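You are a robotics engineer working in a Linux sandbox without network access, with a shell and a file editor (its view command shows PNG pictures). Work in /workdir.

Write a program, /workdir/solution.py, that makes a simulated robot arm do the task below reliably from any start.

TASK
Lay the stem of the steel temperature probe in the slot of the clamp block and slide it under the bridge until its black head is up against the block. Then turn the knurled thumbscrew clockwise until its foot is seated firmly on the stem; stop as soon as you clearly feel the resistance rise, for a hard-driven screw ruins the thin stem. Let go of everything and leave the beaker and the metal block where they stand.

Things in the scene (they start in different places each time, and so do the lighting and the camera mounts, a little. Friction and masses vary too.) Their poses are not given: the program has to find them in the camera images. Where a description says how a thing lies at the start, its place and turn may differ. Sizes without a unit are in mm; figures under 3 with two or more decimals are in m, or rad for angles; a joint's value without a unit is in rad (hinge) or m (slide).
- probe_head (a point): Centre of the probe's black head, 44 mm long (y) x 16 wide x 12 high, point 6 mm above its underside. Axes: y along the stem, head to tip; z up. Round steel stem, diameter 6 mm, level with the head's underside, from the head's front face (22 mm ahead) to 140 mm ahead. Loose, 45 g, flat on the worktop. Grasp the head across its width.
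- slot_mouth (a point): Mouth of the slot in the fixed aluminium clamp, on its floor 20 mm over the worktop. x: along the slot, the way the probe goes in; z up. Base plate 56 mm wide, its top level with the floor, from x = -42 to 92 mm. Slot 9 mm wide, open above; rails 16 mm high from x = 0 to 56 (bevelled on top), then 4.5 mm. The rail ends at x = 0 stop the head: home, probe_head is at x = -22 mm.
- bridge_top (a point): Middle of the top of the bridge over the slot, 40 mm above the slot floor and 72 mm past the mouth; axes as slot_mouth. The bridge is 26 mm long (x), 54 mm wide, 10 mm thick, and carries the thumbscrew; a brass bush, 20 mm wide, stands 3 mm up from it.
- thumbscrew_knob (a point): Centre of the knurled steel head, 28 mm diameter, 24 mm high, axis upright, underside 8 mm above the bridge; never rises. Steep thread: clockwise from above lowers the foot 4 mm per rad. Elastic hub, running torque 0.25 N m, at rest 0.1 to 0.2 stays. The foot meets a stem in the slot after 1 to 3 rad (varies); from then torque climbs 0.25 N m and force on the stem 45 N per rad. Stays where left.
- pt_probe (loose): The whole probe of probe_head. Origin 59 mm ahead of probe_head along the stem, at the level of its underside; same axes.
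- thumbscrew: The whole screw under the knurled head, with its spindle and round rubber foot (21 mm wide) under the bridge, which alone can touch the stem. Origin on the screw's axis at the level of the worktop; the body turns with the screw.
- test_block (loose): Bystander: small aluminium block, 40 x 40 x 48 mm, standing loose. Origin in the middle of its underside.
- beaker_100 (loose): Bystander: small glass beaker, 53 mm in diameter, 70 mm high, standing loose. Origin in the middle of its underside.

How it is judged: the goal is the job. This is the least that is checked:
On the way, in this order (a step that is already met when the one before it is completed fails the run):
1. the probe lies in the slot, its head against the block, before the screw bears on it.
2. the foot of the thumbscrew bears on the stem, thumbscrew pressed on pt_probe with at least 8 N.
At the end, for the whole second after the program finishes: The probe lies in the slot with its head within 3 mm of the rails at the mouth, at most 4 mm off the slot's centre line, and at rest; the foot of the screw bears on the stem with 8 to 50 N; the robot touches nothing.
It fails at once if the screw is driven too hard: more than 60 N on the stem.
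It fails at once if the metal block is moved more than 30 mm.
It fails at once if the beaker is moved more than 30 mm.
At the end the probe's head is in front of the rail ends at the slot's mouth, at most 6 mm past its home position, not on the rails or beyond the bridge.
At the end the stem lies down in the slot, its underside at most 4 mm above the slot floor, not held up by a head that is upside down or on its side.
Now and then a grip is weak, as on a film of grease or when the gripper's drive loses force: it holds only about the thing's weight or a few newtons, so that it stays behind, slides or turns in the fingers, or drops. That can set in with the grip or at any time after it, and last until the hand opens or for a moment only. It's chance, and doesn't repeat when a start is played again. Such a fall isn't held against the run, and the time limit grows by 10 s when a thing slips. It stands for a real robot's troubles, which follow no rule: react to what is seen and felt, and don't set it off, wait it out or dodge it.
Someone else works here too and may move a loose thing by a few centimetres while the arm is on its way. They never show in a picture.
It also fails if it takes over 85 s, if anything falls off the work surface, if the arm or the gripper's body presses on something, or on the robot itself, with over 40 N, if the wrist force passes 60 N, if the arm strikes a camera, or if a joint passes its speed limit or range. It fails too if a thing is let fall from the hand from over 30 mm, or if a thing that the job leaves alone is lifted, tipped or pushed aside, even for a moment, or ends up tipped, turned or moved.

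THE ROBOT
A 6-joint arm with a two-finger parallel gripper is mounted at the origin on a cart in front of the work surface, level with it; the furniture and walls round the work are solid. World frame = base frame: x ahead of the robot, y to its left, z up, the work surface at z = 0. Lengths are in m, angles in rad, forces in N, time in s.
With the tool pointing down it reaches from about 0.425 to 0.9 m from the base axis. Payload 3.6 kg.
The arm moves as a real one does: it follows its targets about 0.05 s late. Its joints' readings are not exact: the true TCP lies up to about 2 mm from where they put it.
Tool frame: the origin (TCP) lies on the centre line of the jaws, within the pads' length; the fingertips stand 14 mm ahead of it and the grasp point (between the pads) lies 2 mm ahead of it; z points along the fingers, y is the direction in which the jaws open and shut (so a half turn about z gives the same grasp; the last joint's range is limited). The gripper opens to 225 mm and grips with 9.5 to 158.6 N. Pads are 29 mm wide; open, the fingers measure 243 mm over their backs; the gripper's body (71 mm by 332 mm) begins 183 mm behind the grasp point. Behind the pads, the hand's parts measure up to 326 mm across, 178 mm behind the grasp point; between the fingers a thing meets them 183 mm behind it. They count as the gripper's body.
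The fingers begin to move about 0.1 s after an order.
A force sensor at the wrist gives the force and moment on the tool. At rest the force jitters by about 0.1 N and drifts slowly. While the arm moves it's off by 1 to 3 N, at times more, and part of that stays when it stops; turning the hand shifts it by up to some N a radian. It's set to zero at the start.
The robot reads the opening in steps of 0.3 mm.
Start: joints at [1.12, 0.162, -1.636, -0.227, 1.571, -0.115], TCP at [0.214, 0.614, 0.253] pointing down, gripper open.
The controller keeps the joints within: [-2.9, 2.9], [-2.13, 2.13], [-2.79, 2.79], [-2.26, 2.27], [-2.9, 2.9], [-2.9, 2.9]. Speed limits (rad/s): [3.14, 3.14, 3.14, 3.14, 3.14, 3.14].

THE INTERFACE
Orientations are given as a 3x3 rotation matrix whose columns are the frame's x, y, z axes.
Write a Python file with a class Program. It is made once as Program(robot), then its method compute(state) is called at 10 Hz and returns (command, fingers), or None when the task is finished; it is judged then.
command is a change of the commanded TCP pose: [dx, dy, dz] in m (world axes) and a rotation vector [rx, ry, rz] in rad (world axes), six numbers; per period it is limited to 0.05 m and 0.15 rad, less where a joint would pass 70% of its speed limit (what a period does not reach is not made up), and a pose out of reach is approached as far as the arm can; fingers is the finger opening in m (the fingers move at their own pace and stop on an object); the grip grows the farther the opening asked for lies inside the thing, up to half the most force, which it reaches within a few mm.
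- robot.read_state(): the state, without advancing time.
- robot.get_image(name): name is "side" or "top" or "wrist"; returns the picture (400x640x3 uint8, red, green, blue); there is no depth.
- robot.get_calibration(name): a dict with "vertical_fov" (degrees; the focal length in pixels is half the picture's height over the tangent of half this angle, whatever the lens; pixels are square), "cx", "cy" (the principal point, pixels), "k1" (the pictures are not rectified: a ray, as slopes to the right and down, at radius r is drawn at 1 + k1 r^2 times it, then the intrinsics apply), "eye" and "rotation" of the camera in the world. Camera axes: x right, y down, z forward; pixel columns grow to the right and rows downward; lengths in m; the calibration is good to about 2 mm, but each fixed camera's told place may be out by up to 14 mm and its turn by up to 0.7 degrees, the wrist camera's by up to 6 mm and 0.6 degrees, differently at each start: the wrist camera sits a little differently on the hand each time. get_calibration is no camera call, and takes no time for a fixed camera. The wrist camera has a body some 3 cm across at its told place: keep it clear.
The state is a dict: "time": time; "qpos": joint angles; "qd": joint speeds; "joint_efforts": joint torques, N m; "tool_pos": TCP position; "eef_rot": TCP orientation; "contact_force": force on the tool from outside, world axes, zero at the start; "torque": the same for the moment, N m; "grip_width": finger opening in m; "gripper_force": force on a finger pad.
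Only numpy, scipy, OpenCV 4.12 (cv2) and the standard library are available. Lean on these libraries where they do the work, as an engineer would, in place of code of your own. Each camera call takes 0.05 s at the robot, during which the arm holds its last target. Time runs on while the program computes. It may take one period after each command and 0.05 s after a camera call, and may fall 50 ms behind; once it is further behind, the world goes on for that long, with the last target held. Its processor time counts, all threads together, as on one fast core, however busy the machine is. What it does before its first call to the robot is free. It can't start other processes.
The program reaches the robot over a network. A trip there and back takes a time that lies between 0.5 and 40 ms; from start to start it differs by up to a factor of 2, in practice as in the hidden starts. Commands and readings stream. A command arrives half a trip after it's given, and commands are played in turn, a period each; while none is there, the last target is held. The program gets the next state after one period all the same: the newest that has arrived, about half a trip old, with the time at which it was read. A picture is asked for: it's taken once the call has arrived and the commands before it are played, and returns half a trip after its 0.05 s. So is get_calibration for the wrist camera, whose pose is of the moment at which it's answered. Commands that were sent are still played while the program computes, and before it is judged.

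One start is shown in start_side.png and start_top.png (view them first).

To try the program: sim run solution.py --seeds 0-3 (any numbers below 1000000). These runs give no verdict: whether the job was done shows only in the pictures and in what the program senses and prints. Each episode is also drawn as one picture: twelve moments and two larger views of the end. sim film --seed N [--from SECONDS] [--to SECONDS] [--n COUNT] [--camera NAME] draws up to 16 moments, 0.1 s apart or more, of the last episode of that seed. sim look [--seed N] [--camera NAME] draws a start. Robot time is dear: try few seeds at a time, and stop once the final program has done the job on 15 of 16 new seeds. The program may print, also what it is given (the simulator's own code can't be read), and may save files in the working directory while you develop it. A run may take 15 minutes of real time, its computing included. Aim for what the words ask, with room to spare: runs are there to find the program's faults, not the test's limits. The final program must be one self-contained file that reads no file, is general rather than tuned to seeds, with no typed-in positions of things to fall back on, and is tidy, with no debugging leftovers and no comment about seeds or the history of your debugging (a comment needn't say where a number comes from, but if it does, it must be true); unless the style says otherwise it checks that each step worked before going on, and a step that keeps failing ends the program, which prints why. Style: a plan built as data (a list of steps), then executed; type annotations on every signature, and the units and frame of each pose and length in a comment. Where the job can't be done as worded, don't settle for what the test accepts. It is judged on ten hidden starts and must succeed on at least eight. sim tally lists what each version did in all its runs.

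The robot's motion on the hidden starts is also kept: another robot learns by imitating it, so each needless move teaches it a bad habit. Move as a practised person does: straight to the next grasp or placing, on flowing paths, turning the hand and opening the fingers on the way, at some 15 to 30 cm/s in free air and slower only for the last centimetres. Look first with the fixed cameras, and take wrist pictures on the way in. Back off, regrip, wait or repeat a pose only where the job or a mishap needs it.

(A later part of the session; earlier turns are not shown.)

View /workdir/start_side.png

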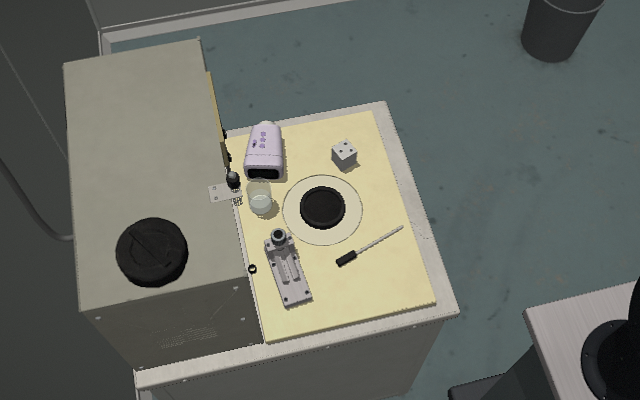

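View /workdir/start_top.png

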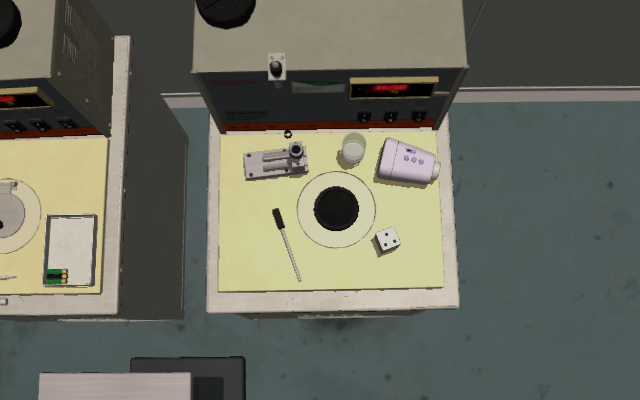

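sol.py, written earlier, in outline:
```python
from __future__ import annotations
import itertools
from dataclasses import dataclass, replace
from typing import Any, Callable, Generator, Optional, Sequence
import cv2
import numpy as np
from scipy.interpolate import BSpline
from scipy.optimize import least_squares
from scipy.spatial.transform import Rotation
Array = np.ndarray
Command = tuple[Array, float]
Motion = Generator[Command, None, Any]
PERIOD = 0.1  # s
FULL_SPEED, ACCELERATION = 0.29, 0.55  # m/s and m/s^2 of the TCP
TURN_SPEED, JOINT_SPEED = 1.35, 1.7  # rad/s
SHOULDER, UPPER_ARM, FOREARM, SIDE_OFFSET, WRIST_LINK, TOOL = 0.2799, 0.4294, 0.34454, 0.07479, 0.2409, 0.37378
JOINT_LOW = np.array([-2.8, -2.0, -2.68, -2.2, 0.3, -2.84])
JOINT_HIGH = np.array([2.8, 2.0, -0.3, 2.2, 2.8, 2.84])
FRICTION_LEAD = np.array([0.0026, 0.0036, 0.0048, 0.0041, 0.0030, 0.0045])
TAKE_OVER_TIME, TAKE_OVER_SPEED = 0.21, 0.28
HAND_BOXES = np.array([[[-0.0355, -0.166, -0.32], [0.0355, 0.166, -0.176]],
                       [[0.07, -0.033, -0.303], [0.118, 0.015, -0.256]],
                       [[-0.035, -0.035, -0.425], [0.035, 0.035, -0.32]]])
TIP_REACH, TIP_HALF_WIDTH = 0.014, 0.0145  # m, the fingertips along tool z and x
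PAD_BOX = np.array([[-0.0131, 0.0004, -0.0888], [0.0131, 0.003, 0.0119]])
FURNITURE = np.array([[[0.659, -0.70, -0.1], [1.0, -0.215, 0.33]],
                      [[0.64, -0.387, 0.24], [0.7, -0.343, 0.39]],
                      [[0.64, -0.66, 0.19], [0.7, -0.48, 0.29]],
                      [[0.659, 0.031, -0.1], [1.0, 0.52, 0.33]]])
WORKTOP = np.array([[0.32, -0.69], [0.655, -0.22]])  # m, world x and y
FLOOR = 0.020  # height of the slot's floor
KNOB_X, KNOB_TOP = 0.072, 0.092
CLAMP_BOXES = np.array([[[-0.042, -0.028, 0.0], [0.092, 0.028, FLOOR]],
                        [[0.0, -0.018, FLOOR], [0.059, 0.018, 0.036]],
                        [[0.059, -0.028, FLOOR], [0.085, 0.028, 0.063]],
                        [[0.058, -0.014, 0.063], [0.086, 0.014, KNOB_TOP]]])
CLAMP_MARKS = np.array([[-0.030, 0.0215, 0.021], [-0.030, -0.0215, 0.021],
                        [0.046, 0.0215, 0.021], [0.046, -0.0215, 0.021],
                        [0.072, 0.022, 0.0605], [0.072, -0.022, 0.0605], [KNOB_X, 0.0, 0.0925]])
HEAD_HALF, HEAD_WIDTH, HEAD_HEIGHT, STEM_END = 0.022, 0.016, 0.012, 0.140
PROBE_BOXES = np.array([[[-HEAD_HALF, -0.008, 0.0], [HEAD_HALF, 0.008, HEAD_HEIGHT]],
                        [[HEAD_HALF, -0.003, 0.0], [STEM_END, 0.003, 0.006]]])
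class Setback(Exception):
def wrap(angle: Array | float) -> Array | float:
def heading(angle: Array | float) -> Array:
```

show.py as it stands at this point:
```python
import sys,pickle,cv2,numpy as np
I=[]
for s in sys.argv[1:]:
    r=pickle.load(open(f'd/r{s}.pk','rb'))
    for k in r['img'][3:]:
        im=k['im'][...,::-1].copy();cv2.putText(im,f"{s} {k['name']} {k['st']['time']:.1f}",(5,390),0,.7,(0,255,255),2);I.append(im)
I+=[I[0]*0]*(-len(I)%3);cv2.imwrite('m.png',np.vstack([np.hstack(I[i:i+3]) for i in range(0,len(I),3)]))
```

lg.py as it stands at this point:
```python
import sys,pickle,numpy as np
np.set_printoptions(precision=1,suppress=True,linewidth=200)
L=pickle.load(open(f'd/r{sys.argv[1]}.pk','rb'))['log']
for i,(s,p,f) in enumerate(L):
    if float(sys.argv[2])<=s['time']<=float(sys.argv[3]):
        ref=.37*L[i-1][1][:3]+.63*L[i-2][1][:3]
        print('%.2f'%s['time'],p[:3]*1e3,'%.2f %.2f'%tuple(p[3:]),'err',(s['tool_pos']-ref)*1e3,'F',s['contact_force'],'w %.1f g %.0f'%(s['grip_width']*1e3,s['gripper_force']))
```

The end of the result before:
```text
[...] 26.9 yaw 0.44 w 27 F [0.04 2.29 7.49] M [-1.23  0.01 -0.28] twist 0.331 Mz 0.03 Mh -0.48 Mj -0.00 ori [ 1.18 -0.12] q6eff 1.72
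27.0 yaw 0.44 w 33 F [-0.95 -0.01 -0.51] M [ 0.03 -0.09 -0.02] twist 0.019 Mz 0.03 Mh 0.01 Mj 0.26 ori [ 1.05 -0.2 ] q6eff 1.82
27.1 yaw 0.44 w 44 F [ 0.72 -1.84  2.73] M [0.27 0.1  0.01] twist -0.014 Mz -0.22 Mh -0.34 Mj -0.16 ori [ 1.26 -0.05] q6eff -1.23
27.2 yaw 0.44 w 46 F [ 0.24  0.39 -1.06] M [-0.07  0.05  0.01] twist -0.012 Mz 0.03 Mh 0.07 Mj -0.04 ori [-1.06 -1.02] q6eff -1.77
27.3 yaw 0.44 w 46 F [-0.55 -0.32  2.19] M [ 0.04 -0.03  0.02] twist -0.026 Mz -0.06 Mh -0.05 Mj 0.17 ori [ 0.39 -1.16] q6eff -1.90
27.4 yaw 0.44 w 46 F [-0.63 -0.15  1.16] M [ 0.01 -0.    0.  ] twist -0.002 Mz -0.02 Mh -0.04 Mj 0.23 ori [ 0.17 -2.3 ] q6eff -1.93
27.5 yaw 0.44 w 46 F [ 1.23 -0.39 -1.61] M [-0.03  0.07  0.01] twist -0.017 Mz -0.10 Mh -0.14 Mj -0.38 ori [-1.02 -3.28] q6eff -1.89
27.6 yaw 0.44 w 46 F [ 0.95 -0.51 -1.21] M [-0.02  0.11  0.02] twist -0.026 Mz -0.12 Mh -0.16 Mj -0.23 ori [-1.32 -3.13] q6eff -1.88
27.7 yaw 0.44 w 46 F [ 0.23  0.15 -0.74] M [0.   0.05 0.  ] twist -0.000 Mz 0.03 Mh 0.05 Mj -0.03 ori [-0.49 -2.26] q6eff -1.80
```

```bash
cd /workdir; cat > fb.py <<'E'
from sol import *
import pickle,sys
np.set_printoptions(precision=2,suppress=True,linewidth=220)
I=[]
for s in sys.argv[1:]:
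    L=pickle.load(open(f'd/r{s}.pk','rb'))['log']
    t=np.array([l[0]['time'] for l in L]);R=np.array([l[0]['eef_rot'] for l in L]);F=np.array([l[0]['contact_force'] for l in L]);M=np.array([l[0]['torque'] for l in L]);p=np.array([l[0]['tool_pos'] for l in L]);qd=np.array([l[0]['qd'] for l in L]);w=np.array([l[0]['grip_width'] for l in L]);g=np.array([l[0]['gripper_force'] for l in L])
    free=(g<1)&(t>1);k=np.argmax((g>10)&(w>.024))
    com=p-.25*R[:,:,2];v=np.gradient(com,t,axis=0);a=np.gradient(v,t,axis=0)
    for name,sel in(('before',free&(t<t[k])),('last 4s',free&(t<t[k])&(t>t[k]-4)),('all',free)):
      for mdl in(0,1):
        A=np.concatenate([R,np.tile(np.eye(3),(len(t),1,1))]+([a[...,None],(v/np.sqrt((v*v).sum(1,keepdims=True)+.02**2))[...,None]] if mdl else []),2)
        o=least_squares(lambda x:(A[sel]@x-F[sel]).ravel(),np.zeros(A.shape[2]),loss='soft_l1',f_scale=.5);print(s,name,o.x,np.median(abs(o.fun)).round(2))
        if name=='before' and not mdl: x=o.x;Fc=F-A@x
    im=np.full((400,1800,3),255,'u1');tt=(t-t[k]+3)*100
    for vv in np.arange(-.2,.61,.1): y=int(300-vv*450);cv2.line(im,(0,y),(1800,y),(200,200,200));cv2.putText(im,'%.1f'%vv,(0,y),0,.4,(0,0,0))
    for FF,col in((F,(200,150,150)),(Fc,(0,0,255))):
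        Mz=M[:,2]-np.cross(.37*R[:,:,2],FF)[:,2];cv2.polylines(im,[np.c_[tt,300-Mz*450].astype('i4')],0,col,1+(col[0]==0))
    cv2.polylines(im,[np.c_[tt,390-g/4].astype('i4')],0,(0,0,0));cv2.polylines(im,[np.c_[tt,300-qd[:,5]*50].astype('i4')],0,(0,160,0));I.append(im)
cv2.imwrite('t.png',np.vstack(I))
E
python3 fb.py 0 2 3
```

View /workdir/t.png

```text
0 before [ 1.64 -0.15 -1.06 -0.22 -1.18 -0.82] 0.4
0 before [ 1.43 -0.11 -0.31 -0.19 -1.19 -0.1  -2.35 -0.28] 0.35
0 last 4s [-28.48  -0.6   49.33  -0.43  -1.78  57.69] 0.53
0 last 4s [-17.46  -0.34  31.62  -0.54  -1.56  36.81  -2.25  -0.35] 0.45
0 all [ 1.58 -0.12 -0.81 -0.16 -1.15 -0.6 ] 0.39
0 all [ 1.42 -0.1  -0.19 -0.19 -1.18 -0.01 -2.22 -0.24] 0.35
2 before [ 0.03  0.41 -0.43 -0.08  0.19 -0.13] 0.46
2 before [-0.21  0.49  0.15 -0.1   0.22  0.43 -2.98 -0.25] 0.45
2 last 4s [-49.89   0.55  79.03   0.35   0.5   93.67] 0.43
2 last 4s [-26.16   0.19  41.76   0.03   0.21  49.51  -2.42   0.12] 0.38
2 all [-0.02  0.4  -0.36 -0.04  0.17 -0.15] 0.44
2 all [-0.18  0.43  0.16 -0.14  0.18  0.38 -2.65 -0.2 ] 0.43
3 before [ 0.72  0.16 -1.14 -0.05 -0.11 -1.16] 0.52
3 before [ 0.13  0.29  0.63 -0.36 -0.39  0.55 -2.44 -0.54] 0.48
3 last 4s [-7.61  0.04 12.34 -0.06 -0.2  14.53] 0.42
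3 last 4s [ 2.    0.08 -2.11 -0.61 -0.48 -2.83 -2.61 -0.51] 0.31
3 all [ 0.75  0.04 -1.12  0.05 -0.21 -1.16] 0.48
3 all [ 0.32  0.19  0.32 -0.28 -0.37  0.27 -1.88 -0.38] 0.46
```

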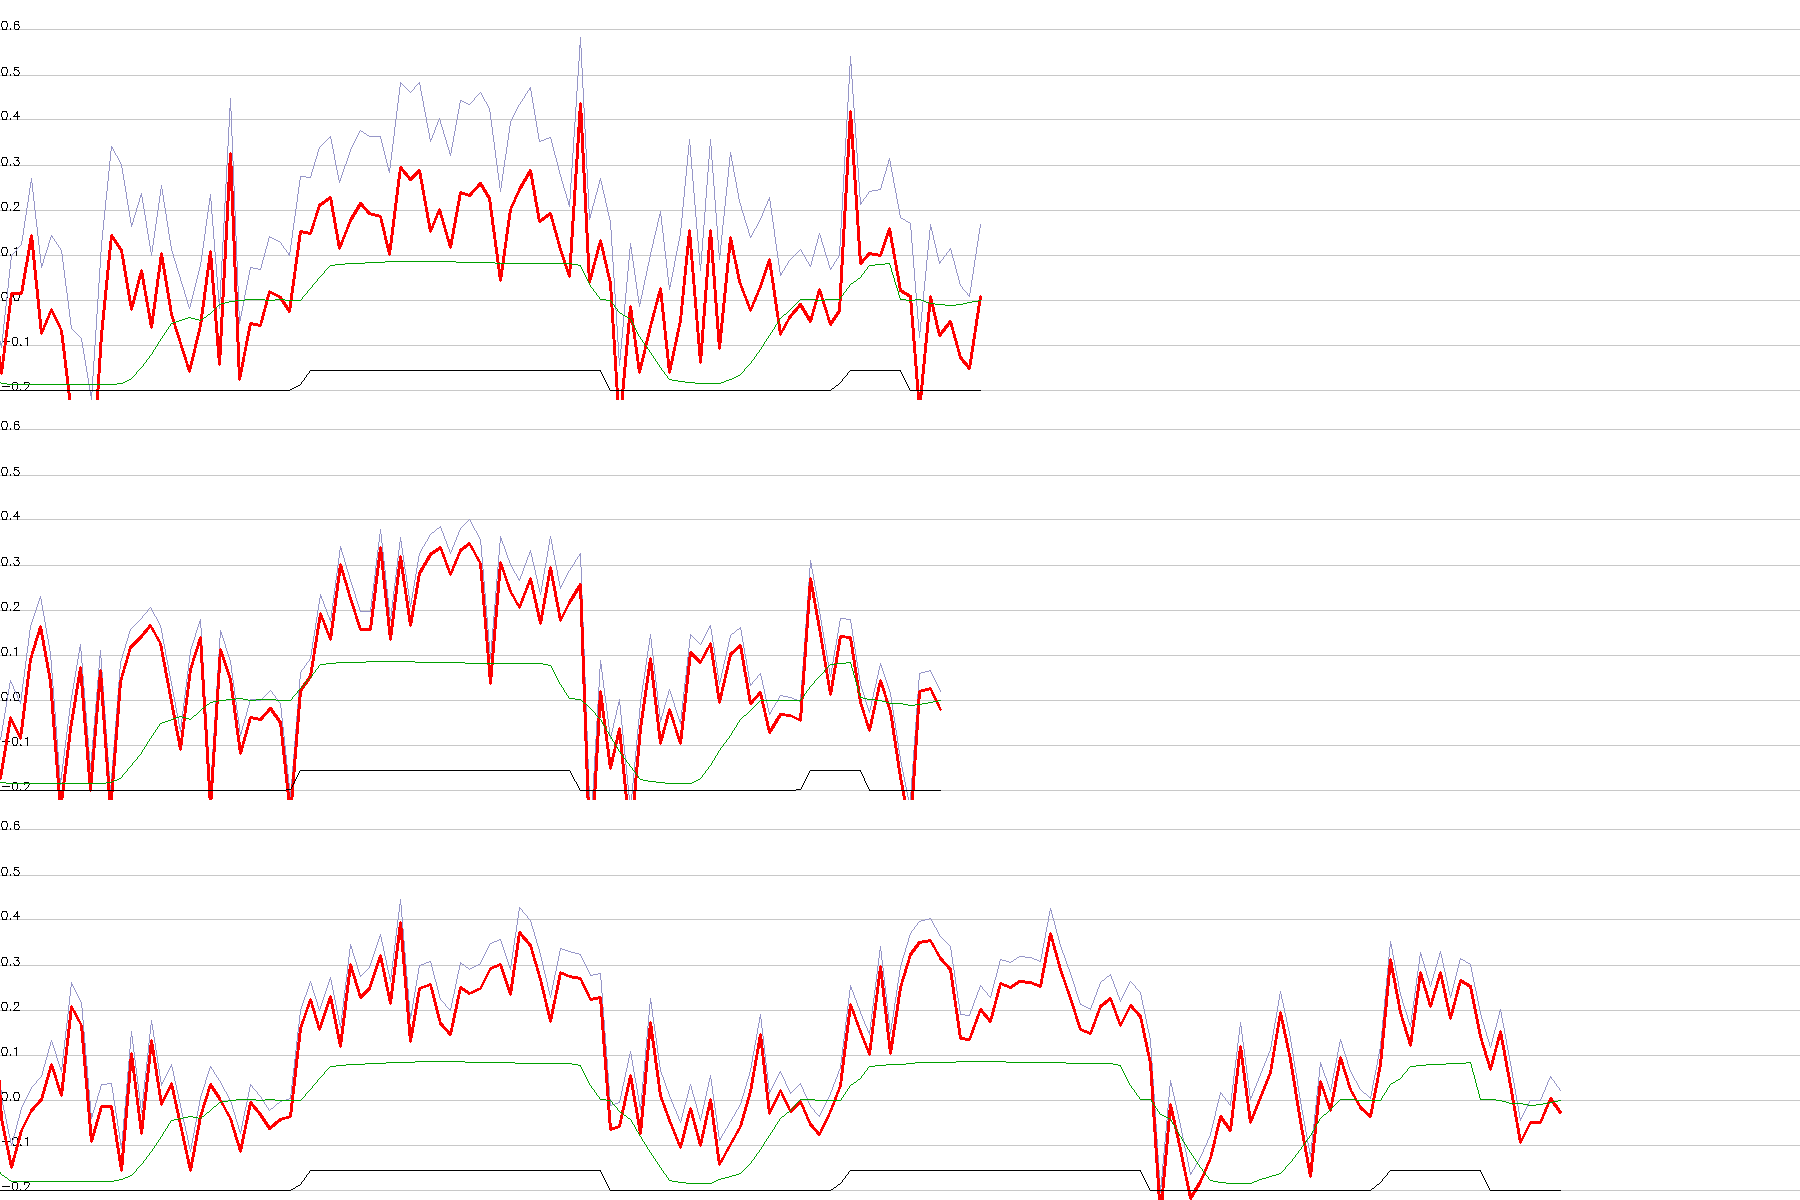

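```bash
cd /workdir; python3 - <<'E'
from sol import *
import pickle
for s in (0,2,3):
    L=pickle.load(open(f'd/r{s}.pk','rb'))['log']
    R=np.array([l[0]['eef_rot'] for l in L]);F=np.einsum('nij,ni->nj',R,[l[0]['contact_force'] for l in L]);M=np.einsum('nij,ni->nj',R,[l[0]['torque'] for l in L]);g=np.array([l[0]['gripper_force']>70 and l[0]['grip_width']>.024 for l in L])
    k=g[1:]&g[:-1];dF=np.diff(F,axis=0)[k];dM=np.diff(M,axis=0)[k]
    x=np.linalg.lstsq(np.c_[dM[:,1],dF[:,2]],dF[:,0],rcond=None)[0];print(s,1/x[0],x[1]/x[0],1/np.linalg.lstsq(dM[:,:1],dF[:,1],rcond=None)[0])
    free=np.array([l[0]['gripper_force']<1 for l in L]);k=free[1:]&free[:-1]
E
sim film --seed 0 --from 5 --to 20 --n 16 --camera top
```

```text
0 0.3271854517371539 0.01497719393796568 [-0.39256323]
2 0.3789184023782453 -0.008936631222758338 [-0.43194131]
3 0.34725004903515766 -0.011755898200621685 [-0.39054975]
picture: /workdir/pics/part_0_0.png
```

View /workdir/pics/part_0_0.png

```bash
cd /workdir; python3 show.py 0 2; python3 lg.py 0 7.5 18.2 | cut -c1-110
```

View /workdir/m.png

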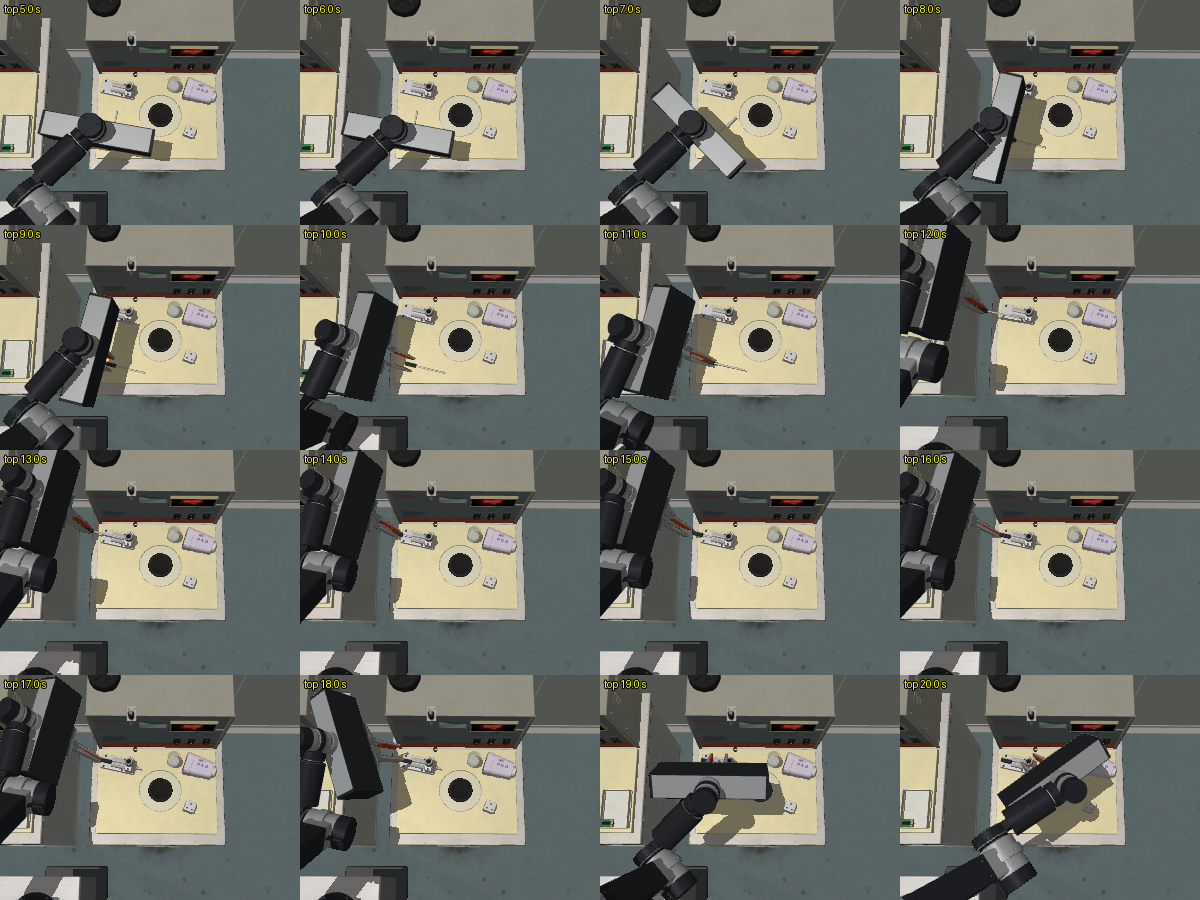

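```text
7.54 [ 383.8 -269.1   40.3] -1.65 0.00 err [ 0.8 -1.2  2.2] F [ 0.2 -1.8 -0.4] w 14.4 g 79
7.64 [ 384.7 -269.1   36.5] -1.72 0.00 err [ 0.3 -0.7  1.8] F [-0.7 -2.5 -0.9] w 14.4 g 79
7.74 [ 385.3 -269.1   30.3] -1.77 0.00 err [ 1.5 -1.8  2.7] F [ 2.  -4.   2.8] w 14.4 g 79
7.84 [ 385.5 -269.1   24.4] -1.79 0.00 err [ 0.6 -0.9  1.9] F [-0.4 -1.7 -0.2] w 14.4 g 79
7.94 [ 385.6 -269.1   19.6] -1.80 0.00 err [ 0.6 -1.1  1.9] F [-0.6 -2.3  0.7] w 14.4 g 79
8.04 [ 385.6 -269.1   17. ] -1.80 0.00 err [ 0.6 -0.8  1.5] F [-0.6 -2.3 -0.4] w 14.4 g 79
8.14 [ 385.6 -269.1   17. ] -1.80 0.00 err [ 0.4 -0.2  0.9] F [-0.8 -2.5 -0.5] w 14.4 g 79
8.24 [ 385.6 -269.1   17. ] -1.80 0.00 err [0.3 0.2 0.6] F [-0.5 -2.3 -0.4] w 14.4 g 79
8.34 [ 385.6 -269.1   19.3] -1.80 0.00 err [0.5 0.4 0.6] F [-0.5 -2.9  0.4] w 20.8 g 0
8.44 [ 385.6 -269.1   23. ] -1.80 0.00 err [0.5 0.5 0.3] F [-2.3 -2.4 -1.8] w 33.4 g 0
8.54 [ 385.6 -269.    26.8] -1.80 0.01 err [0.9 0.  1.1] F [ 0.4 -2.9  0.7] w 39.3 g 0
8.64 [ 385.7 -268.9   30.6] -1.80 0.01 err [-0.2  0.5  0.2] F [-0.7 -3.2 -0.5] w 39.8 g 0
8.74 [ 385.8 -268.4   36.2] -1.80 0.04 err [-0.1  0.4  0.4] F [ 0.1 -2.6  0.4] w 39.8 g 0
8.84 [ 386.  -267.6   38.8] -1.80 0.09 err [ 0.8 -0.5  1.3] F [ 1.8 -5.8  3.3] w 40.1 g 0
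8.94 [ 386.3 -266.4   40.2] -1.80 0.17 err [-0.7  0.8 -0.3] F [-1.9 -3.2  0. ] w 40.1 g 0
9.04 [ 386.6 -264.8   42. ] -1.80 0.26 err [-0.4  0.5  0.2] F [-0.6 -3.8  1.2] w 40.1 g 0
9.14 [ 387.  -263.4   43.6] -1.80 0.34 err [-0.   0.3  0.8] F [ 0.3 -3.5  1.3] w 40.1 g 0
9.24 [ 387.2 -262.4   44.6] -1.80 0.41 err [0.  0.5 1. ] F [-0.  -2.1  0.3] w 40.1 g 0
9.34 [ 387.3 -261.8   40.9] -1.80 0.45 err [-0.   0.8  1. ] F [ 0.2 -1.6  0.5] w 40.1 g 0
9.44 [ 387.4 -261.5   34.2] -1.80 0.46 err [0.2 0.7 1.1] F [-0.3 -1.6  2.3] w 40.1 g 0
9.54 [ 387.4 -261.4   30.4] -1.80 0.47 err [0.2 0.8 1. ] F [ 0.1 -1.7  0.1] w 40.1 g 0
9.64 [ 387.4 -261.4   26.9] -1.80 0.47 err [0.3 0.8 1.1] F [ 0.6 -2.4  0.4] w 40.1 g 0
9.74 [ 387.4 -261.4   23.3] -1.80 0.47 err [0.7 0.3 1.5] F [-0.4 -2.4  1. ] w 40.1 g 0
9.84 [ 387.4 -261.4   21.1] -1.80 0.47 err [0.5 0.2 1.1] F [-0.3 -2.2  1.3] w 40.1 g 0
9.94 [ 387.4 -261.4   21.1] -1.80 0.47 err [0.1 0.3 0.6] F [-0.5 -2.   0.2] w 40.1 g 0
10.04 [ 387.4 -261.4   21.1] -1.80 0.47 err [-0.1  0.3  0.4] F [-0.6 -2.2  0.4] w 40.1 g 0
10.14 [ 387.4 -261.4   21.1] -1.80 0.47 err [-0.1  0.3  0.3] F [-0.6 -1.8  1.4] w 33.7 g 0
10.24 [ 387.4 -261.4   21.1] -1.80 0.47 err [-0.1  0.4  0.3] F [-0.6 -1.8  1.2] w 21.1 g 0
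10.34 [ 387.4 -261.3   24.3] -1.80 0.47 err [-0.1  0.3  0.3] F [-0.3 -2.4  0.9] w 14.1 g 79
10.44 [ 387.5 -261.3   29.4] -1.80 0.47 err [-0.1  0.4  0.1] F [-1.8 -0.8 -1.1] w 13.8 g 79
10.54 [ 387.8 -261.1   39.2] -1.80 0.47 err [ 1.2 -0.3  1.1] F [ 0.9 -2.8  0.8] w 13.8 g 79
10.64 [ 388.5 -260.6   49.5] -1.80 0.47 err [ 1.2 -0.3  1.3] F [ 0.1 -3.3 -0.7] w 13.8 g 79
10.74 [ 389.9 -259.6   62.2] -1.80 0.47 err [ 1.4 -0.5  1.7] F [ 0.2 -3.2  0.7] w 13.8 g 79
10.93 [ 393.6 -257.    80.1] -1.79 0.47 err [2.  0.2 1.8] F [-0.2 -3.1 -2.9] w 13.8 g 79
11.03 [ 401.6 -251.4   99.2] -1.78 0.46 err [1.9 0.1 1.7] F [-0.  -3.7 -0.4] w 13.8 g 79
11.12 [ 412.7 -243.6  110.4] -1.76 0.45 err [2.1 0.  2.2] F [-1.3 -3.7 -0. ] w 13.8 g 79
11.22 [ 427.2 -233.4  114.2] -1.74 0.44 err [ 2.4 -0.1  3. ] F [-0.4 -2.6  2.3] w 13.8 g 79
11.32 [ 446.3 -220.2  115.6] -1.72 0.42 err [2.1 0.  2.4] F [-1.5 -3.9 -1.6] w 13.8 g 79
11.43 [ 469.7 -204.5  117.3] -1.70 0.40 err [1.6 0.3 2.1] F [-1.2 -4.6 -1.7] w 13.8 g 79
11.53 [ 493.9 -188.7  119. ] -1.69 0.38 err [1.7 0.3 2.5] F [-1.6 -3.5 -1.2] w 13.8 g 79
11.62 [ 518.8 -173.9  120.8] -1.69 0.35 err [1.8 0.5 2.7] F [-1.1 -3.5  1.1] w 13.8 g 79
11.72 [ 545.9 -164.3  122.8] -1.70 0.32 err [1.8 0.6 2.8] F [-0.4 -3.5  1.6] w 13.8 g 79
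11.82 [ 571.3 -162.9  124.8] -1.73 0.30 err [1.7 0.8 2.8] F [-2.6 -2.3  0.6] w 13.8 g 79
11.93 [ 591.5 -166.8  125.5] -1.75 0.29 err [1.5 0.3 3. ] F [ 0.8 -2.8  0.7] w 13.8 g 79
12.03 [ 605.7 -169.8  121.8] -1.77 0.28 err [1.7 0.2 3.4] F [ 0.7 -2.5  0.3] w 13.8 g 79
12.12 [ 612.2 -171.1  113.9] -1.78 0.27 err [2.  0.3 3.8] F [ 1.5 -3.3  1.7] w 13.8 g 79
12.22 [ 613.  -171.3  108.2] -1.78 0.27 err [1.4 0.6 3.4] F [ 0.4 -3.   1.7] w 13.8 g 79
12.32 [ 612.8 -172.2  102.6] -1.78 0.28 err [1.4 0.9 2.4] F [ 2.3 -2.5  1.3] w 13.8 g 79
12.51 [ 612.7 -173.1   97. ] -1.78 0.29 err [-0.   1.   0.2] F [-0.2 -2.5  1.4] w 13.8 g 79
12.61 [ 612.5 -174.    91.4] -1.78 0.30 err [0.1 0.2 0.6] F [-0.6 -1.4  0.6] w 13.8 g 79
12.71 [ 612.4 -174.9   85.8] -1.78 0.30 err [-0.3 -0.4  0.2] F [-0.6 -3.1  0.5] w 13.8 g 79
12.81 [ 612.2 -175.8   80.2] -1.78 0.31 err [-0.3 -0.4  0.1] F [-0.5 -2.1  0.3] w 13.8 g 79
12.91 [ 612.1 -176.7   74.6] -1.78 0.32 err [-0.2 -0.2  0. ] F [-0.4 -2.5  0. ] w 13.8 g 79
13.01 [ 611.9 -177.8   69. ] -1.78 0.33 err [-0.1  0.1  0.1] F [-0.1 -3.   0.4] w 13.8 g 79
13.11 [ 611.5 -179.7   63.7] -1.78 0.34 err [0.  0.2 0.1] F [-0.2 -1.9  0.3] w 13.8 g 79
13.21 [ 610.8 -182.8   59. ] -1.78 0.36 err [0.1 0.2 0.1] F [-0.  -2.6  0.6] w 13.8 g 79
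13.31 [ 609.9 -186.9   55.2] -1.78 0.39 err [0.1 0.2 0.2] F [-0.1 -2.4  0.1] w 13.8 g 79
13.41 [ 609.  -191.1   51.4] -1.78 0.41 err [0.  0.1 0.2] F [ 0.  -2.1  0.2] w 13.8 g 79
13.51 [ 608.1 -195.5   48. ] -1.78 0.43 err [0.  0.1 0.2] F [-0.5 -1.7  0.3] w 13.8 g 79
13.61 [ 607.  -200.4   45.5] -1.78 0.45 err [0.  0.2 0.2] F [-0.4 -1.9 -0.1] w 13.8 g 79
13.71 [ 606.4 -203.2   44.5] -1.78 0.46 err [-0.   0.3  0.1] F [-0.8 -1.8 -0.1] w 13.8 g 79
13.81 [ 606.  -204.9   44. ] -1.78 0.46 err [-0.   0.4  0.2] F [-0.6 -0.9  0.1] w 13.8 g 79
13.91 [ 605.7 -206.2   43.6] -1.78 0.46 err [-0.1 -0.3  0.4] F [-0.6 -3.   0.6] w 13.8 g 79
14.01 [ 605.7 -206.2   43.6] -1.78 0.46 err [0.3 0.5 0.6] F [-0.6 -2.1  0.7] w 13.8 g 79
14.11 [ 605.7 -206.2   43.6] -1.78 0.46 err [0.3 0.6 0.5] F [-0.4 -2.3  0.5] w 13.8 g 79
14.21 [ 606.2 -204.    43. ] -1.78 0.46 err [0.2 0.4 0.6] F [ 0.  -2.6  0.4] w 20.2 g 0
14.31 [ 607.6 -197.4   41. ] -1.78 0.45 err [ 0.1 -0.3  0.8] F [-0.8 -4.3  1. ] w 27.0 g 0
14.41 [ 610.  -186.5   37.8] -1.78 0.44 err [-0.5  0.8 -0. ] F [-0.9 -2.5 -0.5] w 27.8 g 0
14.51 [ 612.4 -175.6   34.5] -1.78 0.43 err [ 0.6 -0.3  0.9] F [ 0.3 -3.4  2.9] w 28.1 g 0
14.61 [ 613.8 -169.1   32.5] -1.78 0.42 err [0.3 0.2 0.5] F [-0.4 -2.8  1. ] w 28.1 g 0
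14.71 [ 614.3 -166.9   31.9] -1.78 0.42 err [0.2 0.7 0.3] F [-0.3 -1.7  0.6] w 28.1 g 0
14.81 [ 614.3 -166.9   31.9] -1.78 0.42 err [0.3 0.8 0.4] F [ 0.  -1.4  0.9] w 28.1 g 0
14.91 [ 614.3 -166.9   31.9] -1.78 0.42 err [0.3 0.6 0.5] F [-0.4 -2.2  0.7] w 28.1 g 0
15.01 [ 614.3 -166.9   31.9] -1.78 0.42 err [0.3 0.6 0.5] F [-0.8 -2.3  1.4] w 21.7 g 0
15.11 [ 613.7 -169.5   31.8] -1.78 0.43 err [0.3 0.6 0.5] F [-0.5 -2.1  1.2] w 9.1 g 0
15.21 [ 612.6 -174.4   31.5] -1.78 0.44 err [0.4 1.4 0.3] F [-0.2 -0.9  0.3] w 1.2 g 0
15.31 [ 611.6 -179.2   31.3] -1.78 0.45 err [ 0.3 -0.3  0.9] F [-0.8 -2.5  1. ] w 0.6 g 0
15.41 [ 610.5 -184.1   31. ] -1.78 0.46 err [-0.  -0.   0.5] F [-0.3 -2.6  1.4] w 0.6 g 0
15.51 [ 609.5 -188.9   30.8] -1.78 0.48 err [0.1 0.2 0.5] F [-0.2 -2.3  1. ] w 0.6 g 0
15.61 [ 608.4 -193.8   30.5] -1.78 0.49 err [0.  0.1 0.4] F [ 0.3 -2.3  1. ] w 0.6 g 0
15.71 [ 607.4 -198.6   30.3] -1.78 0.50 err [-0.1 -0.   0.4] F [ 0.2 -2.1  1.6] w 0.6 g 0
15.81 [ 606.5 -202.7   30.1] -1.78 0.51 err [-0.1 -0.1  0.4] F [-0.3 -2.2  1.2] w 0.6 g 0
15.91 [ 606.1 -204.6   30. ] -1.78 0.52 err [-0.1 -0.1  0.4] F [ 0.  -1.7  0.5] w 0.6 g 0
16.01 [ 605.7 -206.3   29.9] -1.78 0.52 err [-0.1 -0.1  0.4] F [-0.6 -2.2  1.2] w 0.6 g 0
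16.11 [ 605.6 -206.8   29.9] -1.78 0.52 err [0.  0.1 0.4] F [-0.2 -2.1  1. ] w 0.6 g 0
16.21 [ 605.5 -207.3   29.9] -1.78 0.52 err [0.  0.1 0.4] F [-0.4 -2.4  0.6] w 0.6 g 0
16.31 [ 605.4 -207.8   29.9] -1.78 0.52 err [0.1 0.2 0.5] F [-0.3 -2.4  0.9] w 0.6 g 0
16.41 [ 605.3 -208.3   29.9] -1.78 0.52 err [0.1 0.2 0.6] F [-0.5 -2.3  0.9] w 0.6 g 0
16.51 [ 605.2 -208.8   29.9] -1.78 0.52 err [0.1 0.2 0.6] F [-0.2 -2.   0.8] w 0.6 g 0
16.61 [ 605.1 -209.3   29.9] -1.78 0.52 err [0.2 0.2 0.7] F [-0.1 -2.1  0.6] w 0.6 g 0
16.71 [ 605.  -209.8   29.9] -1.78 0.52 err [0.2 0.2 0.7] F [-0.2 -1.9  0.9] w 0.6 g 0
16.81 [ 604.8 -210.3   29.9] -1.78 0.52 err [0.2 0.2 0.6] F [-0.2 -0.9  1.5] w 0.6 g 1
16.91 [ 605.3 -208.2   30.4] -1.78 0.52 err [0.5 0.4 0.6] F [-0.1  2.4  2.7] w 0.6 g 2
17.01 [ 606.2 -203.9   35. ] -1.78 0.52 err [0.5 0.2 0.4] F [ 0.4 -2.9  2.6] w 0.6 g 1
17.11 [ 607.2 -199.3   44.7] -1.78 0.52 err [0.2 0.4 0.3] F [ 0.1 -2.3  1.6] w 0.6 g 0
17.21 [ 608.1 -195.2   57.4] -1.78 0.52 err [-1.   0.1 -0.6] F [-0.7 -2.8 -1.7] w 0.6 g 0
17.31 [ 608.8 -192.3   73.5] -1.77 0.52 err [-0.1  0.2  0.3] F [-1.  -2.4  0.1] w 0.6 g 0
17.41 [ 608.5 -193.8   84.6] -1.71 0.52 err [0.1 0.5 0.5] F [ 0.2 -2.5 -1.4] w 6.7 g 0
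17.51 [ 607.6 -197.9   92.3] -1.63 0.53 err [ 1.3 -0.1  1.7] F [ 3.3 -0.2  2.3] w 19.3 g 0
17.61 [ 606.4 -204.2   98.2] -1.53 0.53 err [0.3 0.  0.8] F [ 0.9 -1.2  0.1] w 32.8 g 0
17.71 [ 604.7 -212.3  102.4] -1.40 0.53 err [0.7 0.4 0.7] F [-0.5 -1.7  0.9] w 43.7 g 0
17.81 [ 602.9 -220.8  105.5] -1.28 0.53 err [0.7 0.6 0.2] F [-0.  -1.8  0.7] w 45.7 g 0
17.91 [ 601.  -229.3  108.4] -1.16 0.53 err [0.7 0.5 0.2] F [ 0.8 -0.9 -0. ] w 46.0 g 0
18.01 [ 599.  -237.8  111.4] -1.04 0.53 err [0.7 0.4 0.7] F [-0.1 -1.5  0.2] w 46.0 g 0
18.11 [ 596.9 -246.3  114.4] -0.92 0.53 err [0.6 0.4 0.7] F [ 0.2 -1.9  0.4] w 46.0 g 0
```

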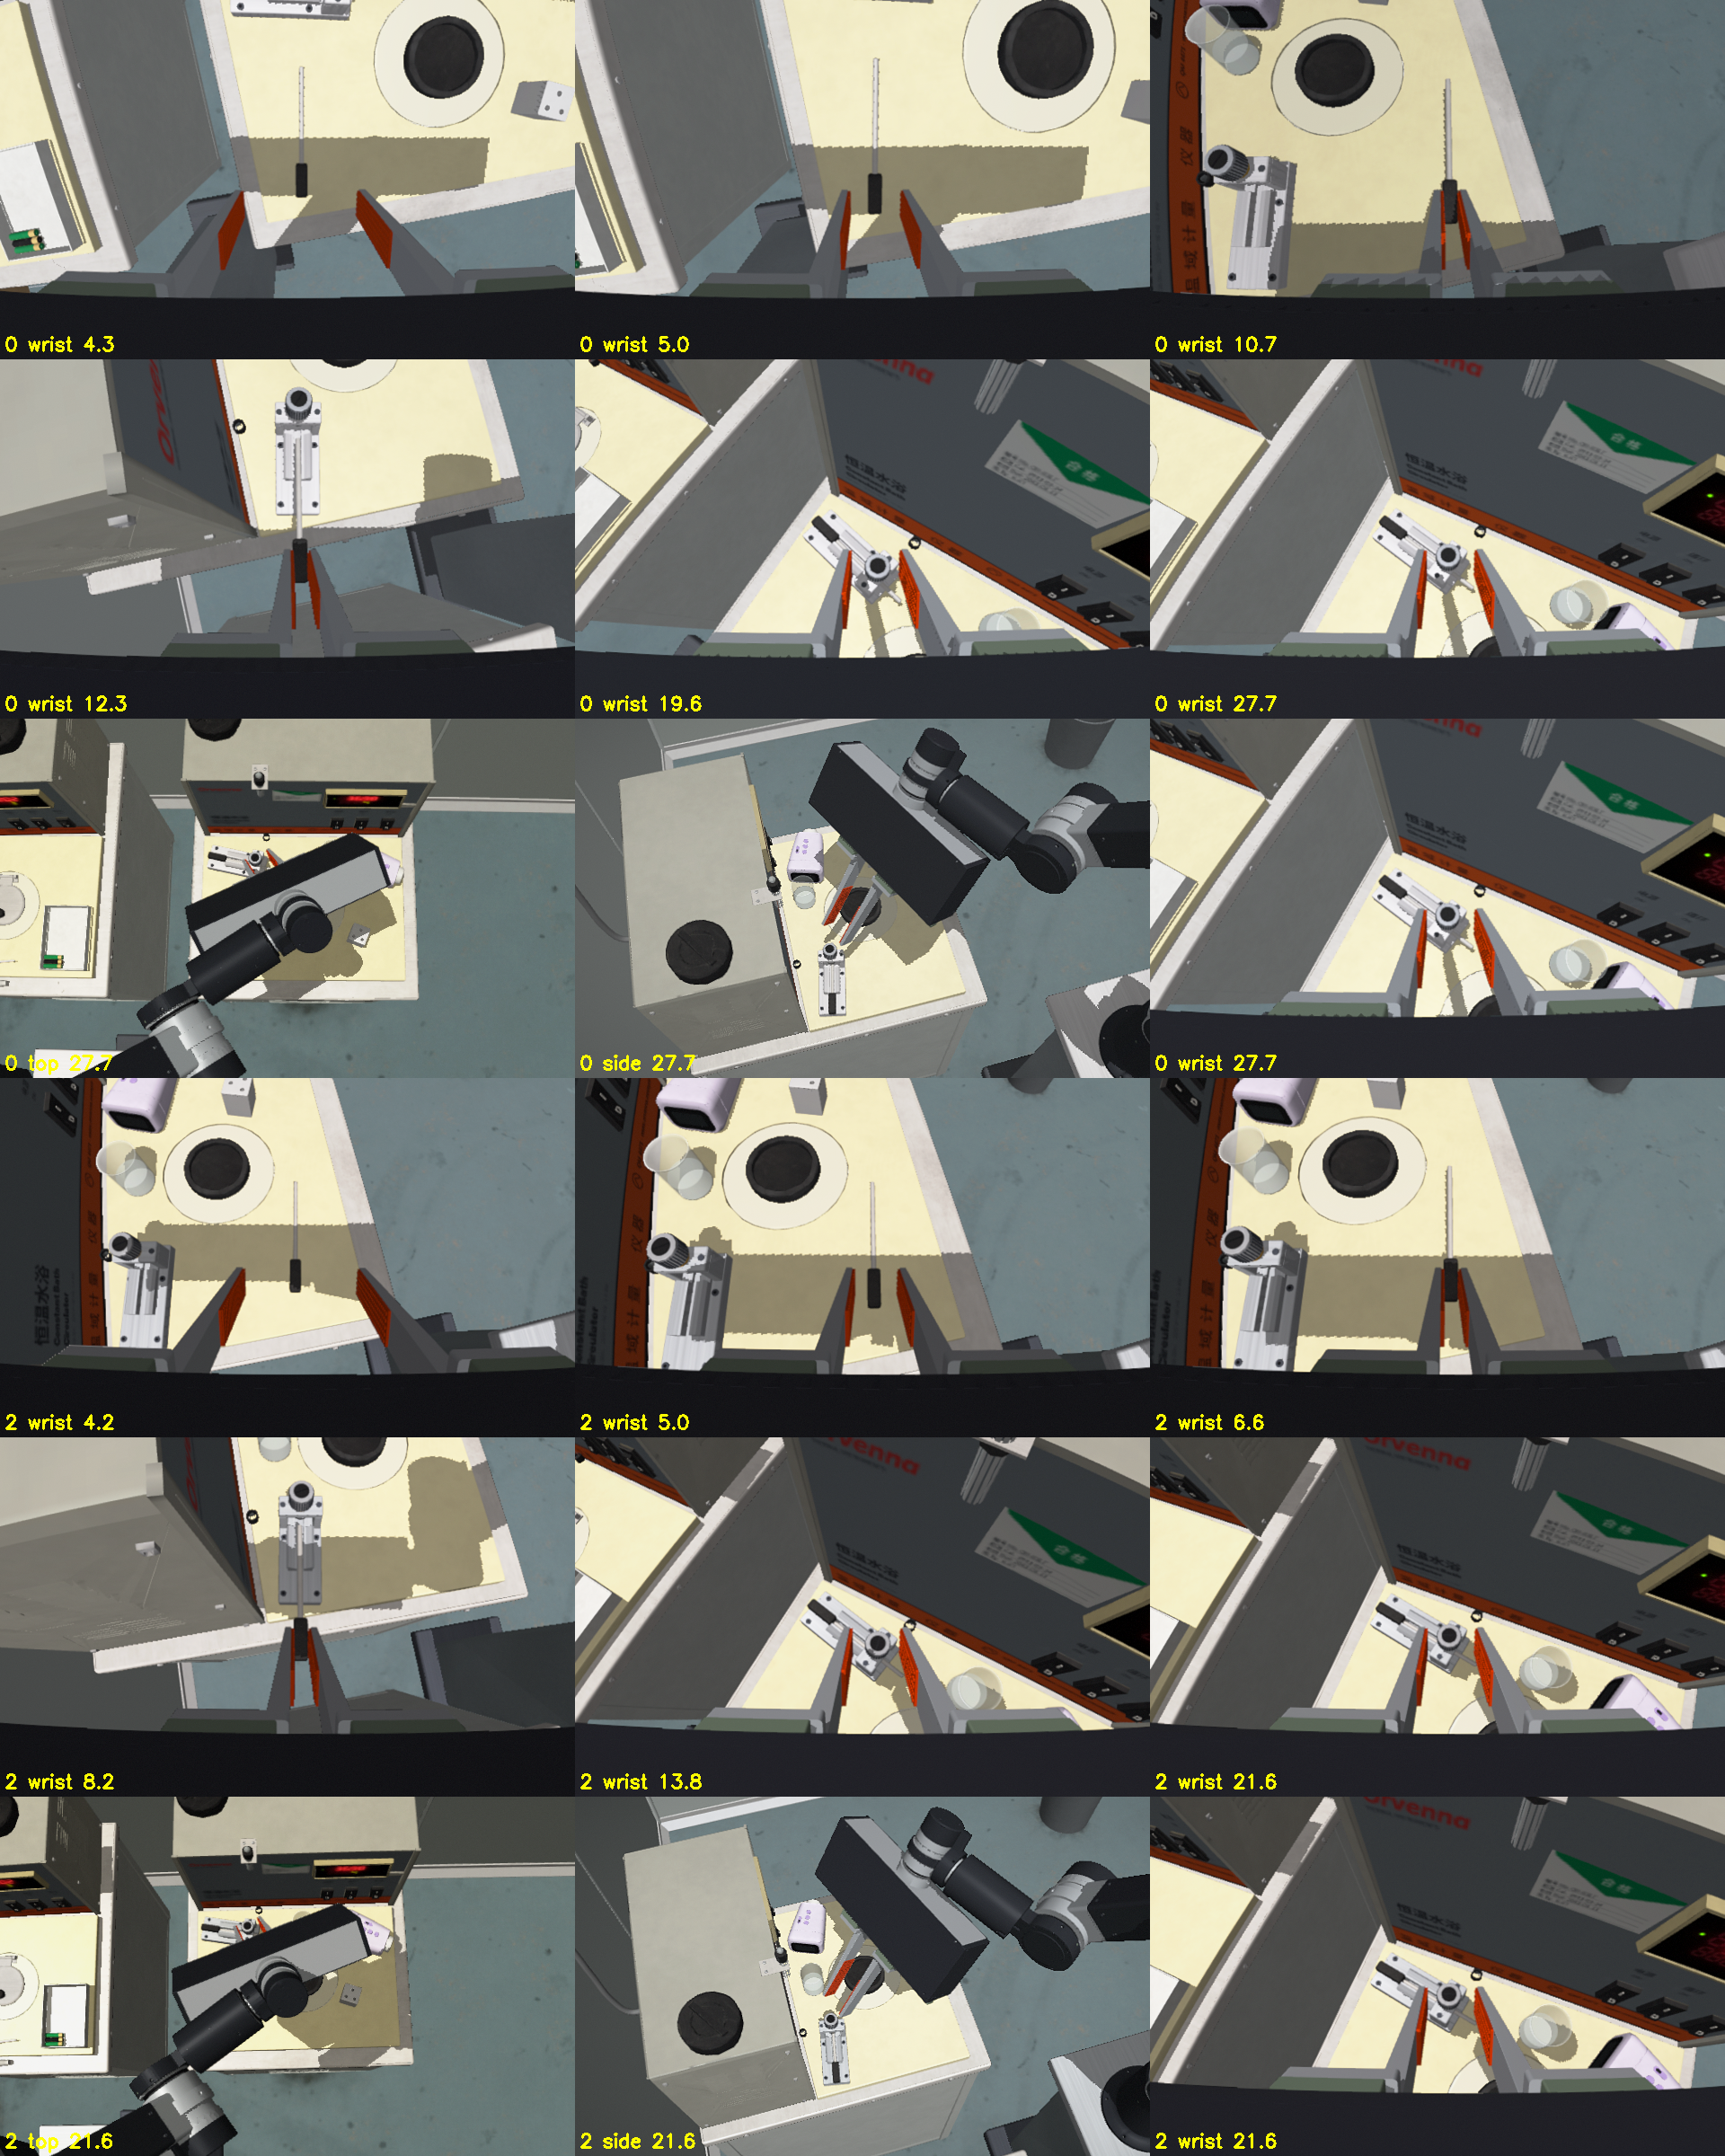

